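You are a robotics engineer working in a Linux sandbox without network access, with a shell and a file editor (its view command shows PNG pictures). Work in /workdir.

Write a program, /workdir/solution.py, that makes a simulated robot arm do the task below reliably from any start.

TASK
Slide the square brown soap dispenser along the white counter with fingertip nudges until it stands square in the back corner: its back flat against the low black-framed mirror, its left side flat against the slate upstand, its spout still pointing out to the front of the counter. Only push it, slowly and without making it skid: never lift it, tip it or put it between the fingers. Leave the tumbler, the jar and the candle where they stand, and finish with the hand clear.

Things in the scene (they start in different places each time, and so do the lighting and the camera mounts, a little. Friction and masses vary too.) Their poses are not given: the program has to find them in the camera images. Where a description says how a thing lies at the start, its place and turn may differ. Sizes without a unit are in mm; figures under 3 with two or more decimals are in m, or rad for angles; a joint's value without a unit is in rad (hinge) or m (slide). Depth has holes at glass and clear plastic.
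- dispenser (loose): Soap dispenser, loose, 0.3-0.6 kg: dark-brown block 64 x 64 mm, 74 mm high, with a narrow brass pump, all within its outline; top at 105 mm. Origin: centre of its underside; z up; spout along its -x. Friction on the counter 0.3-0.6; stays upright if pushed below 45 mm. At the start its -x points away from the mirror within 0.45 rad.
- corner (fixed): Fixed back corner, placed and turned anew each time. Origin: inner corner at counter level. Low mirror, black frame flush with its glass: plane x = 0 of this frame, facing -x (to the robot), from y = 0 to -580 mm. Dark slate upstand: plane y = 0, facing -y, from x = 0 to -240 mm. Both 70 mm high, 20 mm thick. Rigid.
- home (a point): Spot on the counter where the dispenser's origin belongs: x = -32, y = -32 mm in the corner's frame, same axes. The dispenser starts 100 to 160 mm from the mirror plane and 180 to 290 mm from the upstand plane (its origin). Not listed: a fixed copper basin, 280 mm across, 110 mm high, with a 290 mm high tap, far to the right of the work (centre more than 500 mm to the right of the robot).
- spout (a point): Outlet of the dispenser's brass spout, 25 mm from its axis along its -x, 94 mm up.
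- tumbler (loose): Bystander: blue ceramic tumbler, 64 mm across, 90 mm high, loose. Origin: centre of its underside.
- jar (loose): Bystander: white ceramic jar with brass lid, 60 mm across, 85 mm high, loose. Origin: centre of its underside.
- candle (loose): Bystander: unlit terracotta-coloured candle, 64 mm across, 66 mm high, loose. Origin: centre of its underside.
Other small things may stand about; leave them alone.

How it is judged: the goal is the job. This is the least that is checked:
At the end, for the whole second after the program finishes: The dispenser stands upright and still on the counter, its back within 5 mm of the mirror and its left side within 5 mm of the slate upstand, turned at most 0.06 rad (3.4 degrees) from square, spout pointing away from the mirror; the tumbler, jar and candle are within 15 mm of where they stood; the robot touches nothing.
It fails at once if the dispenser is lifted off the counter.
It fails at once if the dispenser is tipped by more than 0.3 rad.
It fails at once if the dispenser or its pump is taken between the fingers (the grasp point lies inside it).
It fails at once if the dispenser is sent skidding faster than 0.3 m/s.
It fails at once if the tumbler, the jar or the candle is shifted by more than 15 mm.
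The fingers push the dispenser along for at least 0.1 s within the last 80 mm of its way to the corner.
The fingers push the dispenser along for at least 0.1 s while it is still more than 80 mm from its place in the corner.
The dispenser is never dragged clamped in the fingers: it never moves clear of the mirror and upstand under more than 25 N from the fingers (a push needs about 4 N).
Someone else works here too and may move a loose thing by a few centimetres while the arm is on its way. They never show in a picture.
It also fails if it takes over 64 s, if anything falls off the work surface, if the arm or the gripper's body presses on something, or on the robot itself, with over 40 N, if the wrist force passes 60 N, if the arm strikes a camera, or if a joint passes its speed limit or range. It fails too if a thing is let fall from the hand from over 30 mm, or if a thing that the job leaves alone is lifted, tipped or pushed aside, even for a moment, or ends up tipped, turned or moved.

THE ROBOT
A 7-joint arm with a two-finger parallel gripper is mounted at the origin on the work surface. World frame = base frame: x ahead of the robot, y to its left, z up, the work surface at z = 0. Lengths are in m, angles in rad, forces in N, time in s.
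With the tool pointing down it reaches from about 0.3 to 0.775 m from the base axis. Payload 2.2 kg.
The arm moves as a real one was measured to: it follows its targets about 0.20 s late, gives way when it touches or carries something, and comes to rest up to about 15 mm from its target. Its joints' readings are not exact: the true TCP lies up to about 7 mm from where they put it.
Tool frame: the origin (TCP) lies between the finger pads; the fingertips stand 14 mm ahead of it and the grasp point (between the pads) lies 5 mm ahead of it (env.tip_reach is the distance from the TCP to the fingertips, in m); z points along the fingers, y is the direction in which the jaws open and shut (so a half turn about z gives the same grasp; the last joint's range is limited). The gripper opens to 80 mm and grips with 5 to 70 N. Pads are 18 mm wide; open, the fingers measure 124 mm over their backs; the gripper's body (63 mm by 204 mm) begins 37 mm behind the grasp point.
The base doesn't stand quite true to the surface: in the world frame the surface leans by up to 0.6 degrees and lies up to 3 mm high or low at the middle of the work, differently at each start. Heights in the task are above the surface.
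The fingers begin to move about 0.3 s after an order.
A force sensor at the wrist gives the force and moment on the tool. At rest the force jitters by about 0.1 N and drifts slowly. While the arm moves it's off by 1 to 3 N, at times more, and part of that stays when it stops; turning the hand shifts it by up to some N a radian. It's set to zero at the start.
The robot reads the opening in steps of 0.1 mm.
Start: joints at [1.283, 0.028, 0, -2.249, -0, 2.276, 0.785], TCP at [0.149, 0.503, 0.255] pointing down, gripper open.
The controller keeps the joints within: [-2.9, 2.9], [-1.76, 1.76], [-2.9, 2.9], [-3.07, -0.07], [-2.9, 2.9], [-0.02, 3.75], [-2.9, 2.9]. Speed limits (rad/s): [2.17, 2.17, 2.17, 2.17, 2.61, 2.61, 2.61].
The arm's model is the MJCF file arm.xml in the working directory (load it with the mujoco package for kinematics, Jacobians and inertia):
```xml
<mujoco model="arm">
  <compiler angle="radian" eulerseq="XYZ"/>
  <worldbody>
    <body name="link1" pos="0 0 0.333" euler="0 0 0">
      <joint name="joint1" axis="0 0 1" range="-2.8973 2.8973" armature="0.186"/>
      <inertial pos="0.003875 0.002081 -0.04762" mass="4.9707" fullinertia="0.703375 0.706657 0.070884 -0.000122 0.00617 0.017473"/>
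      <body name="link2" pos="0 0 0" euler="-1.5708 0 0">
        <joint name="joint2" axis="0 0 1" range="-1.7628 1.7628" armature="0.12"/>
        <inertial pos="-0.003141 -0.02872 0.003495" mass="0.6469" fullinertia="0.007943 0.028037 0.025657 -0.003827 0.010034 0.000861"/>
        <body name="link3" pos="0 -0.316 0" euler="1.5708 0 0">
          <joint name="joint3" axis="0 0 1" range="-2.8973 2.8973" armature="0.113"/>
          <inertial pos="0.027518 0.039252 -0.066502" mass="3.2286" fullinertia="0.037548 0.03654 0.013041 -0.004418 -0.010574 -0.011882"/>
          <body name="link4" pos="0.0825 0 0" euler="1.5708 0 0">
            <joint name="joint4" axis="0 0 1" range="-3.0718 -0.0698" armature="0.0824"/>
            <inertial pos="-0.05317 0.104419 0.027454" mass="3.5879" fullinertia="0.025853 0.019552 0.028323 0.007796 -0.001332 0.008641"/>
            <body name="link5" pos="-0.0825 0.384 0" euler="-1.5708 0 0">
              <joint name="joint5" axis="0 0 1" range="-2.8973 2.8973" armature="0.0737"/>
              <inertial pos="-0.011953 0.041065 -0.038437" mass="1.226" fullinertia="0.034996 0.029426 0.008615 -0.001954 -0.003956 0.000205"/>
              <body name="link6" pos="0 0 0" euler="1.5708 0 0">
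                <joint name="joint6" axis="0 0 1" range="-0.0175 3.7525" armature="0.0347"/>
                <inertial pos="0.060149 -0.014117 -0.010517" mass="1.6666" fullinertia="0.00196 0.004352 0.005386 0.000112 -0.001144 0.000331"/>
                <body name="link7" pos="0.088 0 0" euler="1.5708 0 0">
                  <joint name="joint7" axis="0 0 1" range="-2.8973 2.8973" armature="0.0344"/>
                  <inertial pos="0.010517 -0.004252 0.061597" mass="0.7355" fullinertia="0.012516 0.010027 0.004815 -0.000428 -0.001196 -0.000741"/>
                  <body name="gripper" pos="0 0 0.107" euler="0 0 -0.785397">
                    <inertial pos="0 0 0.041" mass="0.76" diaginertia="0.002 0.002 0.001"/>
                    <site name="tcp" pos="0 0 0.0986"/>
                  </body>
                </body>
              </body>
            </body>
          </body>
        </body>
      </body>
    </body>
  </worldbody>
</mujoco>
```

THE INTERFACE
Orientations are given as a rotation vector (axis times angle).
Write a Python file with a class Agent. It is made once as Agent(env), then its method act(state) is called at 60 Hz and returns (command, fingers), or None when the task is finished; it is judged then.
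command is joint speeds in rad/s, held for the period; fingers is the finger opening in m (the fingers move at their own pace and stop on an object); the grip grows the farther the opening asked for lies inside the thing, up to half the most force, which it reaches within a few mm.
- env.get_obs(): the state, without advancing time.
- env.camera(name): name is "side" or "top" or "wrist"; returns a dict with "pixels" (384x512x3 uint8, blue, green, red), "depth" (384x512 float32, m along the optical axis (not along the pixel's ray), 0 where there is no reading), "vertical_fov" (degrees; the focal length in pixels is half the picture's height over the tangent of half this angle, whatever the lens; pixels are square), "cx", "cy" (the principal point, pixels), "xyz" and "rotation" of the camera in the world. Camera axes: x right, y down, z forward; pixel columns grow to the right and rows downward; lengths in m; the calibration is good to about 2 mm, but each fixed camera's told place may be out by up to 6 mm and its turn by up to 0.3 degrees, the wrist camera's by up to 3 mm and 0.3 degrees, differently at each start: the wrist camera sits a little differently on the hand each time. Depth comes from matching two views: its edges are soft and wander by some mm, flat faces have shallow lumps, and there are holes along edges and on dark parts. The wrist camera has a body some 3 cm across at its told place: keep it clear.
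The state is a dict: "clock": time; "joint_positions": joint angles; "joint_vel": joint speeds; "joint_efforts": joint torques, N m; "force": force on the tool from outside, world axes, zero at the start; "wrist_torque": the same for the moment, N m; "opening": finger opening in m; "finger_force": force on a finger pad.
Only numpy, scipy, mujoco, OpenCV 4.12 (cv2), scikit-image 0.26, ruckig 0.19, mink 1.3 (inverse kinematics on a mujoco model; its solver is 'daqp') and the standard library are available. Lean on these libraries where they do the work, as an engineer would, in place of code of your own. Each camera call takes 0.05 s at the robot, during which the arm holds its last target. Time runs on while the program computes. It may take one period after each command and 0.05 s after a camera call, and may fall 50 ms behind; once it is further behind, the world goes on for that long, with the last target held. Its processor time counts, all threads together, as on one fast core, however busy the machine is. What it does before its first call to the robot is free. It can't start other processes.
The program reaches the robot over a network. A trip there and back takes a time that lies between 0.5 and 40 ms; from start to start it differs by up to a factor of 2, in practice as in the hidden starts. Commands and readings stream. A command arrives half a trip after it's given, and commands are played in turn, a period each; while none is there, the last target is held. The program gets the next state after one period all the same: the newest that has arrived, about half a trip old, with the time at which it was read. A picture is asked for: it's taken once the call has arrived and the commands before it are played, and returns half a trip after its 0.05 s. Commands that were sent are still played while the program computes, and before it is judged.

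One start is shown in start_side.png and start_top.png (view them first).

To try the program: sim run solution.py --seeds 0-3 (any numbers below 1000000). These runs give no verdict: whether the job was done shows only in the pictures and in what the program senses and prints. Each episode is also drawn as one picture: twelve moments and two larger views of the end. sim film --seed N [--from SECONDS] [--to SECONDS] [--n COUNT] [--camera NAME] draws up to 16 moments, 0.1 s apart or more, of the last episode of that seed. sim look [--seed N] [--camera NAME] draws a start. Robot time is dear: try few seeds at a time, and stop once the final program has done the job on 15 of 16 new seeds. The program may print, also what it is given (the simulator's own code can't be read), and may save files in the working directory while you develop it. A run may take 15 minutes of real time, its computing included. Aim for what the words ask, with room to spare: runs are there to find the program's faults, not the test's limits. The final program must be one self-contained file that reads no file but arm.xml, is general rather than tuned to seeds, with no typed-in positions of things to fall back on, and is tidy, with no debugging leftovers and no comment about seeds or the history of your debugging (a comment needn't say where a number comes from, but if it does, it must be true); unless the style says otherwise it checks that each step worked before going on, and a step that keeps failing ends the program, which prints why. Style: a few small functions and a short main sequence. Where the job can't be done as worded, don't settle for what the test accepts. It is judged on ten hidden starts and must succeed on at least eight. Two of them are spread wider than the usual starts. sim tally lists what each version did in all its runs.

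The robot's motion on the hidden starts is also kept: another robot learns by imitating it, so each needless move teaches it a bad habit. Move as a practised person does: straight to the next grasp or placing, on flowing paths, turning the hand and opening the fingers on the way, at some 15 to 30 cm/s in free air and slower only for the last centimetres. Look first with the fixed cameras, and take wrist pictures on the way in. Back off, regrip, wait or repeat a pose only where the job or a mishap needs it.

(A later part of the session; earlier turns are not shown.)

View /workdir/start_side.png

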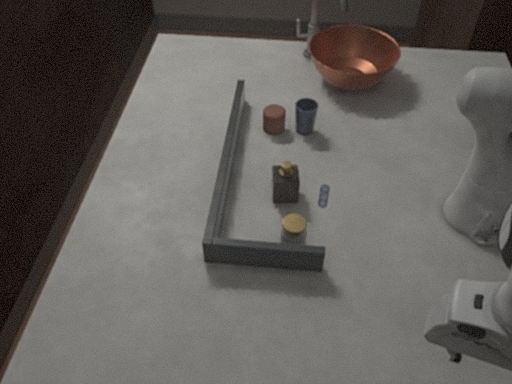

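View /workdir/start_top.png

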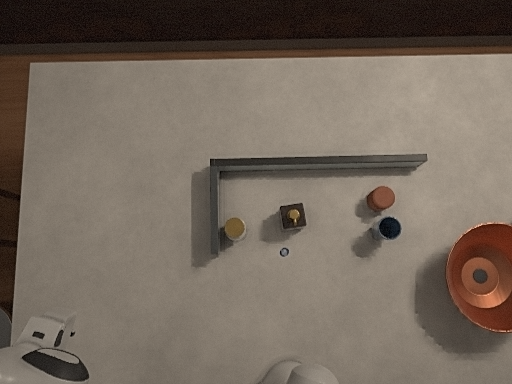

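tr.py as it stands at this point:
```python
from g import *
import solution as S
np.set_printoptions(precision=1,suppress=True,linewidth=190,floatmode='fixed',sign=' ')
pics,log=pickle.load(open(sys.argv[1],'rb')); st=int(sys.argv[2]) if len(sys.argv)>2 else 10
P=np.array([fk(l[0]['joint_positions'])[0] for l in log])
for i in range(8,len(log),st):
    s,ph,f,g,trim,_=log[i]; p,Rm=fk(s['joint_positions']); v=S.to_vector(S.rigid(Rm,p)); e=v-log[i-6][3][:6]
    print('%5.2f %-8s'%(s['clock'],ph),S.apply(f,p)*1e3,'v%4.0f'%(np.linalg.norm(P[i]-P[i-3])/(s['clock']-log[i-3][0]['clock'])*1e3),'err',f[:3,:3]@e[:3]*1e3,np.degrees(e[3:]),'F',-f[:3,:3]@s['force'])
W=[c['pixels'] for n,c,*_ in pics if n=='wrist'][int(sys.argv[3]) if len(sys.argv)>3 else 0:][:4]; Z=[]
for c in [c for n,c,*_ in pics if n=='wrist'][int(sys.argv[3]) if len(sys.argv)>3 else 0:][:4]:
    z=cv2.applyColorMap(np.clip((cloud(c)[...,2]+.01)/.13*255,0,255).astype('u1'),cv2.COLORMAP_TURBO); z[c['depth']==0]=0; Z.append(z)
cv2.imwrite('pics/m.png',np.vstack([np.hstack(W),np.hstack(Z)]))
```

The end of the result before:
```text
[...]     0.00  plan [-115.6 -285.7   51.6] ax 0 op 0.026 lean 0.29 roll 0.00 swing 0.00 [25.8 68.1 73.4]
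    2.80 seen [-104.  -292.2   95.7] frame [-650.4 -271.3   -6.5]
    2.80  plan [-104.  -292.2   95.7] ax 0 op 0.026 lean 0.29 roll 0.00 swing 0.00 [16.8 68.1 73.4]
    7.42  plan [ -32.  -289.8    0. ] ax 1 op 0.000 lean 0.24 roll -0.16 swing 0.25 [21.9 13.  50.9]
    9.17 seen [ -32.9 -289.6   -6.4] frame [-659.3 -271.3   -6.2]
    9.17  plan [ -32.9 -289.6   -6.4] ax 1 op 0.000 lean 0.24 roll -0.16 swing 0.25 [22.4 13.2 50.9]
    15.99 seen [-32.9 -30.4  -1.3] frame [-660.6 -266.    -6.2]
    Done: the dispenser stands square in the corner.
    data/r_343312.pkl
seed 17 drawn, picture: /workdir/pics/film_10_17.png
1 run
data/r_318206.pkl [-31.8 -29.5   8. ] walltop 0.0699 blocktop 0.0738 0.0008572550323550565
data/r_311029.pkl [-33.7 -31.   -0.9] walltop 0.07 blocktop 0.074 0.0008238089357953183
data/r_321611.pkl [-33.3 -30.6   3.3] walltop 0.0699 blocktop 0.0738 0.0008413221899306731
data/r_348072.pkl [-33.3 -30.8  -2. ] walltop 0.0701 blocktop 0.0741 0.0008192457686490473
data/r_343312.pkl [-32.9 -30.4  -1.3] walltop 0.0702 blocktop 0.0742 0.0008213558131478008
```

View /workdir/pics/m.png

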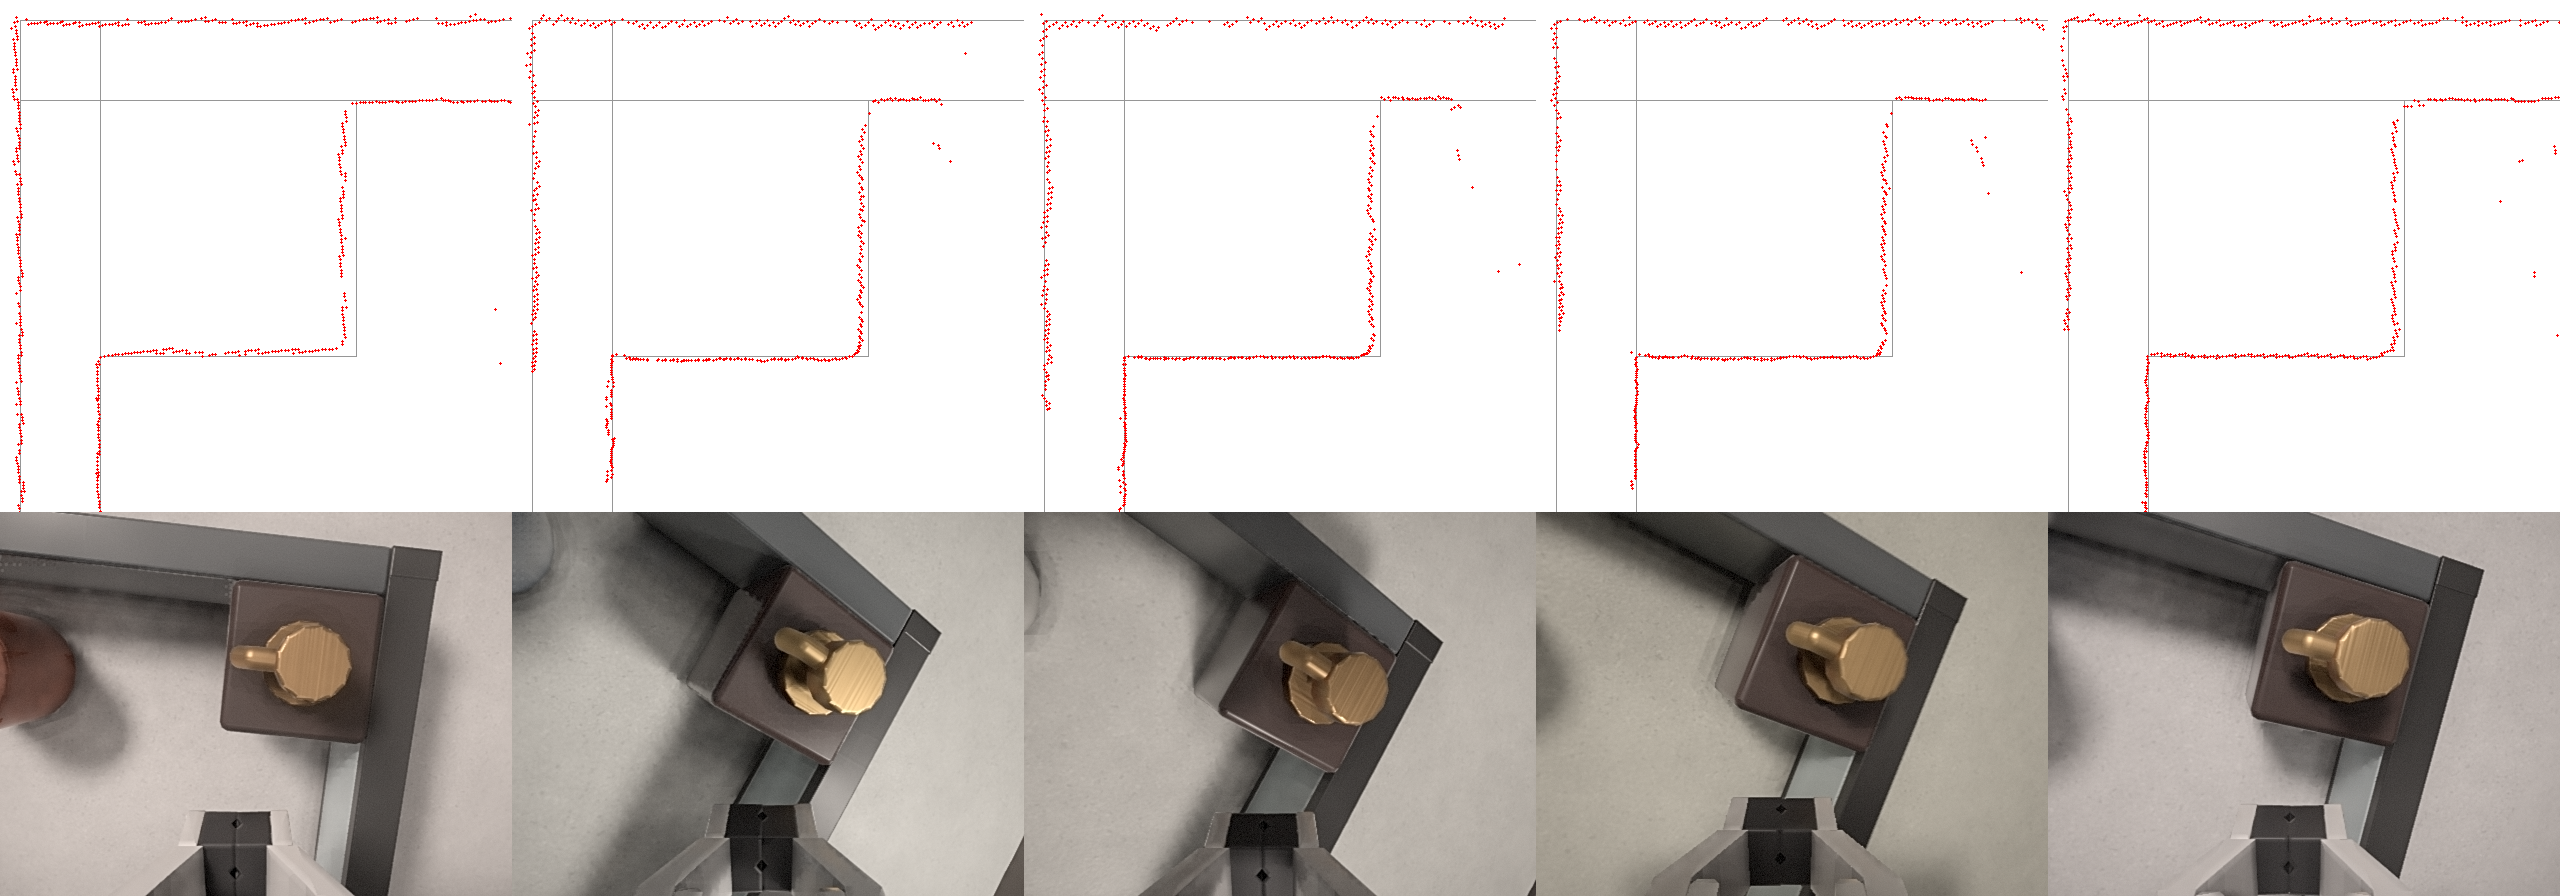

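```bash
cd /workdir; cat > fb.py <<'E'
import pickle,sys,numpy as np,cv2,solution as S
T=[]
for fn in sys.argv[1:]:
    pics,log=pickle.load(open(fn,'rb')); W=[p for p in pics if p[0]=='wrist']; n,c,st,f=W[0]
    sc=S.Scene.__new__(S.Scene); sc.frame=f; sc.block=np.array([-.13,-.22,0]); sc.env=type('E',(),{'camera':lambda s,n:c})()
    v=sc.locate_hand(S.Arm(st).pose()[:3,3])
    im=np.full((400,400,3),255,'u1'); px=lambda x,y:(int(100-y*2000),int(-200-x*2000))
    cv2.rectangle(im,px(0,.02),px(-.24,0),(150,150,150))
    for p in v.rim(): cv2.circle(im,px(*p[:2]),1,(0,0,255),-1)
    T.append(np.vstack([im]+[cv2.resize(p[1]['pixels'],(400,300)) for p in W[:2]+[[p for p in pics if p[0]=='side'][1]]]))
cv2.imwrite('pics/m.png',np.hstack(T))
E
python fb.py $(ls -t data/r_* | head -5|tac); python tr.py data/r_348072.pkl 8 | awk '$1>3.3 && $1<7.4 || $1>10.3'; python fb.py $(ls -t data/r_* | head -5|tac)
```

View /workdir/pics/m.png

```text
 3.42 push     [-191.9 -216.4   75.7] v 176 err [ 0.2 -0.7 -0.4] [ 0.5  0.2 -0.2] F [ 0.2  0.5 -1.2]
 3.55 push     [-191.0 -214.5   55.6] v 135 err [ 1.1  1.3 -0.7] [ 0.7  0.1 -0.2] F [ 0.3 -0.4  0.7]
 3.68 push     [-190.6 -214.8   46.8] v  34 err [ 0.6  1.3 -0.8] [ 0.6  0.1 -0.2] F [ 0.2 -0.4  1.2]
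 3.82 push     [-187.2 -217.0   47.9] v  41 err [ 0.8  0.5  1.0] [ 0.4 -0.2 -0.1] F [ 0.1  0.2 -0.6]
 3.95 push     [-182.8 -219.4   48.6] v  37 err [ 0.9 -0.1  1.7] [ 0.2 -0.2 -0.1] F [-0.3 -0.3  0.1]
 4.08 push     [-179.4 -220.9   48.1] v  29 err [-0.2  0.7  1.2] [ 0.1  0.0 -0.0] F [ 0.6  0.3 -0.8]
 4.22 push     [-174.5 -223.4   47.8] v  48 err [-0.8  1.6  0.9] [ 0.1  0.0  0.0] F [ 1.4 -1.0 -0.2]
 4.35 push     [-167.3 -227.9   47.8] v  71 err [-0.5  1.2  0.8] [ 0.1  0.0 -0.0] F [ 1.5 -0.4 -0.9]
 4.48 push     [-158.4 -233.1   47.7] v  78 err [-0.0  0.6  0.8] [ 0.1  0.0 -0.0] F [ 1.0 -0.2 -1.4]
 4.62 push     [-149.5 -237.8   47.4] v  73 err [ 0.0  0.4  0.5] [ 0.1  0.0 -0.1] F [ 1.8  0.1 -1.7]
 4.75 push     [-140.7 -241.7   47.2] v  71 err [-0.2  0.4  0.3] [ 0.1  0.1 -0.1] F [ 1.8 -0.4 -0.1]
 4.88 push     [-131.8 -245.2   47.2] v  73 err [-0.3  0.5  0.3] [ 0.1  0.1 -0.1] F [ 1.3 -0.6 -0.7]
 5.02 push     [-122.6 -248.5   47.2] v  73 err [-0.3  0.2  0.3] [ 0.1  0.1 -0.1] F [ 1.1  0.8 -1.2]
 5.15 push     [-113.3 -251.4   47.2] v  73 err [-0.3 -0.2  0.2] [ 0.0  0.1 -0.1] F [ 0.1  0.1 -0.6]
 5.28 push     [-104.0 -253.1   47.1] v  70 err [-0.3 -0.8  0.1] [ 0.0  0.0 -0.1] F [ 0.8  0.4 -0.4]
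 5.42 push     [ -95.6 -253.3   47.1] v  59 err [-0.3 -0.9  0.2] [-0.0 -0.0 -0.1] F [ 1.5  0.1 -0.3]
 5.55 push     [ -89.3 -253.1   47.1] v  42 err [-0.3 -0.7  0.1] [ 0.1 -0.1 -0.0] F [ 0.8 -0.4 -0.5]
 5.68 push     [ -85.1 -252.9   47.1] v  28 err [-0.3 -0.4  0.1] [ 0.1 -0.1 -0.0] F [ 1.0  0.1 -0.5]
 5.82 push     [ -82.1 -252.6   47.1] v  21 err [-0.3 -0.2  0.2] [ 0.2 -0.1 -0.1] F [ 1.1 -0.4 -0.9]
 5.95 push     [ -79.4 -252.6   47.1] v  20 err [-0.3 -0.2  0.2] [ 0.3 -0.1 -0.1] F [ 1.0  0.4 -0.8]
 6.08 push     [ -76.6 -252.5   47.1] v  21 err [-0.2 -0.1  0.2] [ 0.2 -0.1 -0.1] F [ 1.1  0.1 -0.7]
 6.22 push     [ -73.8 -252.4   47.1] v  21 err [-0.1  0.1  0.2] [ 0.2 -0.1 -0.0] F [ 1.1  0.1 -0.3]
 6.35 push     [ -71.1 -252.2   47.1] v  20 err [-0.1  0.2  0.1] [ 0.2 -0.0 -0.0] F [ 1.5  0.3 -0.8]
 6.48 push     [ -69.5 -252.4   46.9] v   4 err [-1.1  0.0 -0.1] [ 0.2  0.1 -0.0] F [ 4.9  0.1 -4.0]
 6.62 push     [ -69.3 -252.4   46.9] v   2 err [-3.6  0.0 -0.1] [ 0.2  0.2 -0.1] F [ 7.8  0.1 -6.7]
 6.75 withdraw [ -69.1 -252.4   46.8] v   1 err [-6.0  0.0 -0.1] [ 0.3  0.4 -0.1] F [ 12.0   0.2 -10.3]
 6.88 withdraw [ -70.2 -252.3   47.3] v  16 err [-3.6  0.1  0.4] [ 0.2  0.3 -0.1] F [-0.2 -0.1  0.6]
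 7.02 withdraw [ -76.9 -251.8   47.4] v  62 err [ 1.2  0.5  0.6] [ 0.0 -0.1 -0.0] F [ 0.2  0.7  0.2]
 7.15 withdraw [ -80.4 -251.9   46.4] v   6 err [ 0.8  0.5 -0.6] [-0.1  0.1  0.0] F [-0.1  0.3  0.2]
 7.28 withdraw [ -79.7 -251.7   51.4] v  65 err [ 1.6  0.6 -1.3] [-0.1 -0.1  0.1] F [-0.6 -0.1  1.7]
10.33 descend  [ -53.4 -312.3   75.6] v 168 err [-0.8 -0.2 -0.8] [-0.1 -0.1  0.1] F [ 0.7 -0.5  1.8]
10.47 push     [ -52.8 -312.0   55.2] v 141 err [-0.2  0.1 -0.7] [-0.1 -0.1  0.1] F [ 0.4  0.5  1.7]
10.60 push     [ -52.4 -310.9   45.2] v  43 err [ 0.2  0.5 -0.4] [-0.0 -0.0  0.0] F [-0.0  0.8  0.7]
10.73 push     [ -51.3 -307.9   45.1] v  28 err [ 1.3  0.3  0.5] [ 0.0  0.1 -0.1] F [-0.7  0.2  0.1]
10.87 push     [ -51.7 -303.5   44.3] v  36 err [ 0.9  0.1 -0.3] [-0.2  0.0  0.0] F [-0.1  0.5  0.1]
11.00 push     [ -52.4 -299.5   43.4] v  25 err [ 0.2 -0.8 -1.2] [-0.3  0.1  0.1] F [ 0.7  0.6 -0.6]
11.13 push     [ -52.3 -295.4   43.6] v  38 err [ 0.1 -2.3 -1.0] [-0.3  0.1  0.0] F [ 0.8  1.3  0.5]
11.27 push     [ -52.3 -287.7   43.6] v  67 err [-0.2 -1.9 -1.0] [-0.2  0.0  0.0] F [ 0.3  2.2  0.3]
11.40 push     [ -52.0 -277.3   43.7] v  81 err [-0.1 -0.3 -0.9] [-0.2 -0.0  0.0] F [ 0.2  0.6 -0.2]
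11.53 push     [ -51.9 -267.2   43.8] v  72 err [-0.3  0.5 -0.8] [-0.1 -0.0  0.1] F [ 0.2 -0.1  0.2]
11.67 push     [ -51.8 -258.4   43.8] v  63 err [-0.5 -0.1 -0.8] [-0.1 -0.0  0.1] F [ 0.8  0.9  0.7]
11.80 push     [ -51.7 -250.0   43.8] v  63 err [-0.7 -1.0 -0.8] [-0.1 -0.0  0.1] F [ 1.2  1.3  0.7]
11.93 push     [ -51.4 -240.9   43.8] v  71 err [-0.7 -1.2 -0.8] [-0.1 -0.0  0.1] F [ 1.1  1.8  0.0]
12.07 push     [ -50.8 -230.8   43.9] v  77 err [-0.4 -0.5 -0.7] [-0.0 -0.1  0.1] F [ 1.4  0.5  0.7]
12.20 push     [ -50.3 -220.6   44.0] v  76 err [-0.2  0.4 -0.6] [-0.0 -0.1  0.0] F [ 1.1  1.0  0.2]
12.33 push     [ -49.9 -210.8   44.2] v  72 err [-0.1  0.9 -0.4] [ 0.0 -0.1 -0.0] F [ 1.0  1.9 -0.0]
12.47 push     [ -49.4 -201.7   44.3] v  66 err [ 0.1  0.6 -0.3] [ 0.0 -0.1 -0.0] F [ 0.8  0.9  0.4]
12.60 push     [ -48.9 -193.0   44.3] v  65 err [ 0.3 -0.0 -0.3] [ 0.0 -0.1 -0.0] F [ 0.5  0.8  0.1]
12.73 push     [ -48.5 -183.9   44.3] v  70 err [ 0.4 -0.2 -0.3] [ 0.0 -0.1 -0.0] F [ 1.7  0.6  0.3]
12.87 push     [ -48.3 -174.3   44.4] v  72 err [ 0.3  0.0 -0.2] [ 0.0 -0.1  0.0] F [ 1.2  0.8 -0.4]
13.00 push     [ -48.3 -164.8   44.4] v  71 err [ 0.0  0.2 -0.2] [ 0.0 -0.1  0.0] F [ 0.8  1.2 -0.3]
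13.13 push     [ -48.3 -155.7   44.4] v  68 err [-0.3  0.0 -0.2] [ 0.0 -0.0  0.0] F [ 1.0  1.9 -0.2]
13.27 push     [ -48.3 -146.5   44.5] v  70 err [-0.6 -0.2 -0.1] [ 0.0 -0.0  0.0] F [ 0.5  1.3  0.5]
13.40 push     [ -48.2 -137.2   44.7] v  70 err [-0.8 -0.2  0.1] [ 0.0 -0.0  0.1] F [ 1.0  1.1  0.9]
13.53 push     [ -48.0 -127.8   45.0] v  70 err [-0.9 -0.1  0.4] [ 0.0  0.0  0.1] F [ 0.5  1.1  1.4]
13.67 push     [ -47.6 -118.4   45.6] v  71 err [-0.8 -0.1  1.0] [ 0.1  0.0  0.1] F [ 1.3  0.6  0.7]
13.80 push     [ -47.3 -109.2   46.2] v  69 err [-0.8 -0.2  1.6] [ 0.1  0.1  0.1] F [ 0.2  1.1  0.8]
13.93 push     [ -47.1 -100.6   46.5] v  62 err [-0.9 -0.2  1.9] [ 0.1  0.1  0.1] F [ 0.9  0.4  1.0]
14.07 push     [-47.0 -94.1  46.3] v  42 err [-0.9 -0.1  1.7] [ 0.1  0.1  0.1] F [ 0.9  0.7  0.1]
14.20 push     [-46.9 -90.1  46.3] v  26 err [-1.0 -0.5  1.7] [ 0.1  0.1  0.1] F [ 0.8  1.0  0.2]
14.33 push     [-46.8 -87.3  46.3] v  20 err [-1.0 -0.7  1.7] [ 0.1  0.0  0.1] F [ 0.8  1.2  0.0]
14.47 push     [-46.7 -84.4  46.3] v  22 err [-1.0 -0.6  1.7] [ 0.1  0.0  0.1] F [ 0.9  1.3 -0.0]
14.60 push     [-46.5 -82.7  46.0] v   4 err [-0.8 -1.5  1.4] [ 0.1  0.1  0.1] F [ 1.7  2.9 -1.2]
14.73 push     [-46.3 -82.4  45.8] v   2 err [-0.7 -3.9  1.2] [-0.1  0.2  0.1] F [ 3.2  4.6 -3.0]
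14.87 push     [-46.2 -82.2  45.7] v   2 err [-0.6 -6.3  1.1] [-0.2  0.3  0.1] F [ 4.3  6.8 -4.4]
15.00 withdraw [-46.2 -81.9  45.5] v   3 err [-0.6 -8.7  0.9] [-0.3  0.4  0.1] F [ 5.7  9.9 -6.4]
15.13 withdraw [-45.9 -83.1  45.5] v  15 err [-0.1 -7.3  0.6] [-0.4  0.3  0.1] F [ 0.9  0.4  0.0]
15.27 withdraw [-45.3 -87.2  46.2] v  41 err [ 0.8  1.9  0.7] [ 0.1  0.1 -0.2] F [ 0.7  0.7 -0.7]
15.40 withdraw [-45.3 -90.9  45.9] v  14 err [ 0.9  3.1  0.2] [ 0.2  0.1 -0.2] F [ 0.4  0.3  0.1]
15.53 withdraw [-45.0 -92.6  48.6] v  46 err [ 1.2  1.5 -1.6] [ 0.1  0.1 -0.2] F [ 0.2 -0.5  1.5]
15.67 withdraw [-44.6 -95.8  64.8] v 158 err [ 1.6 -1.7 -2.2] [-0.3 -0.0 -0.0] F [ 0.2  0.2  1.4]
15.80 withdraw [-44.5 -96.2  89.8] v 190 err [ 1.7 -2.2  0.5] [-0.3 -0.1 -0.0] F [-0.1  0.5  0.0]
15.99 move     [-46.6 -92.8 120.7] v 138 err [ 0.1 -0.3  9.5] [-0.2 -0.0 -0.1] F [ 0.2 -0.1 -0.8]
16.18 move     [-49.0 -93.2 132.6] v  24 err [-2.2 -0.7  2.1] [-0.2  0.0  0.1] F [ 0.5  0.5 -0.6]
16.32 move     [-49.4 -94.2 131.9] v   9 err [-2.7 -1.7 -5.8] [-0.3 -0.1  0.3] F [ 0.3  0.4  0.1]
```

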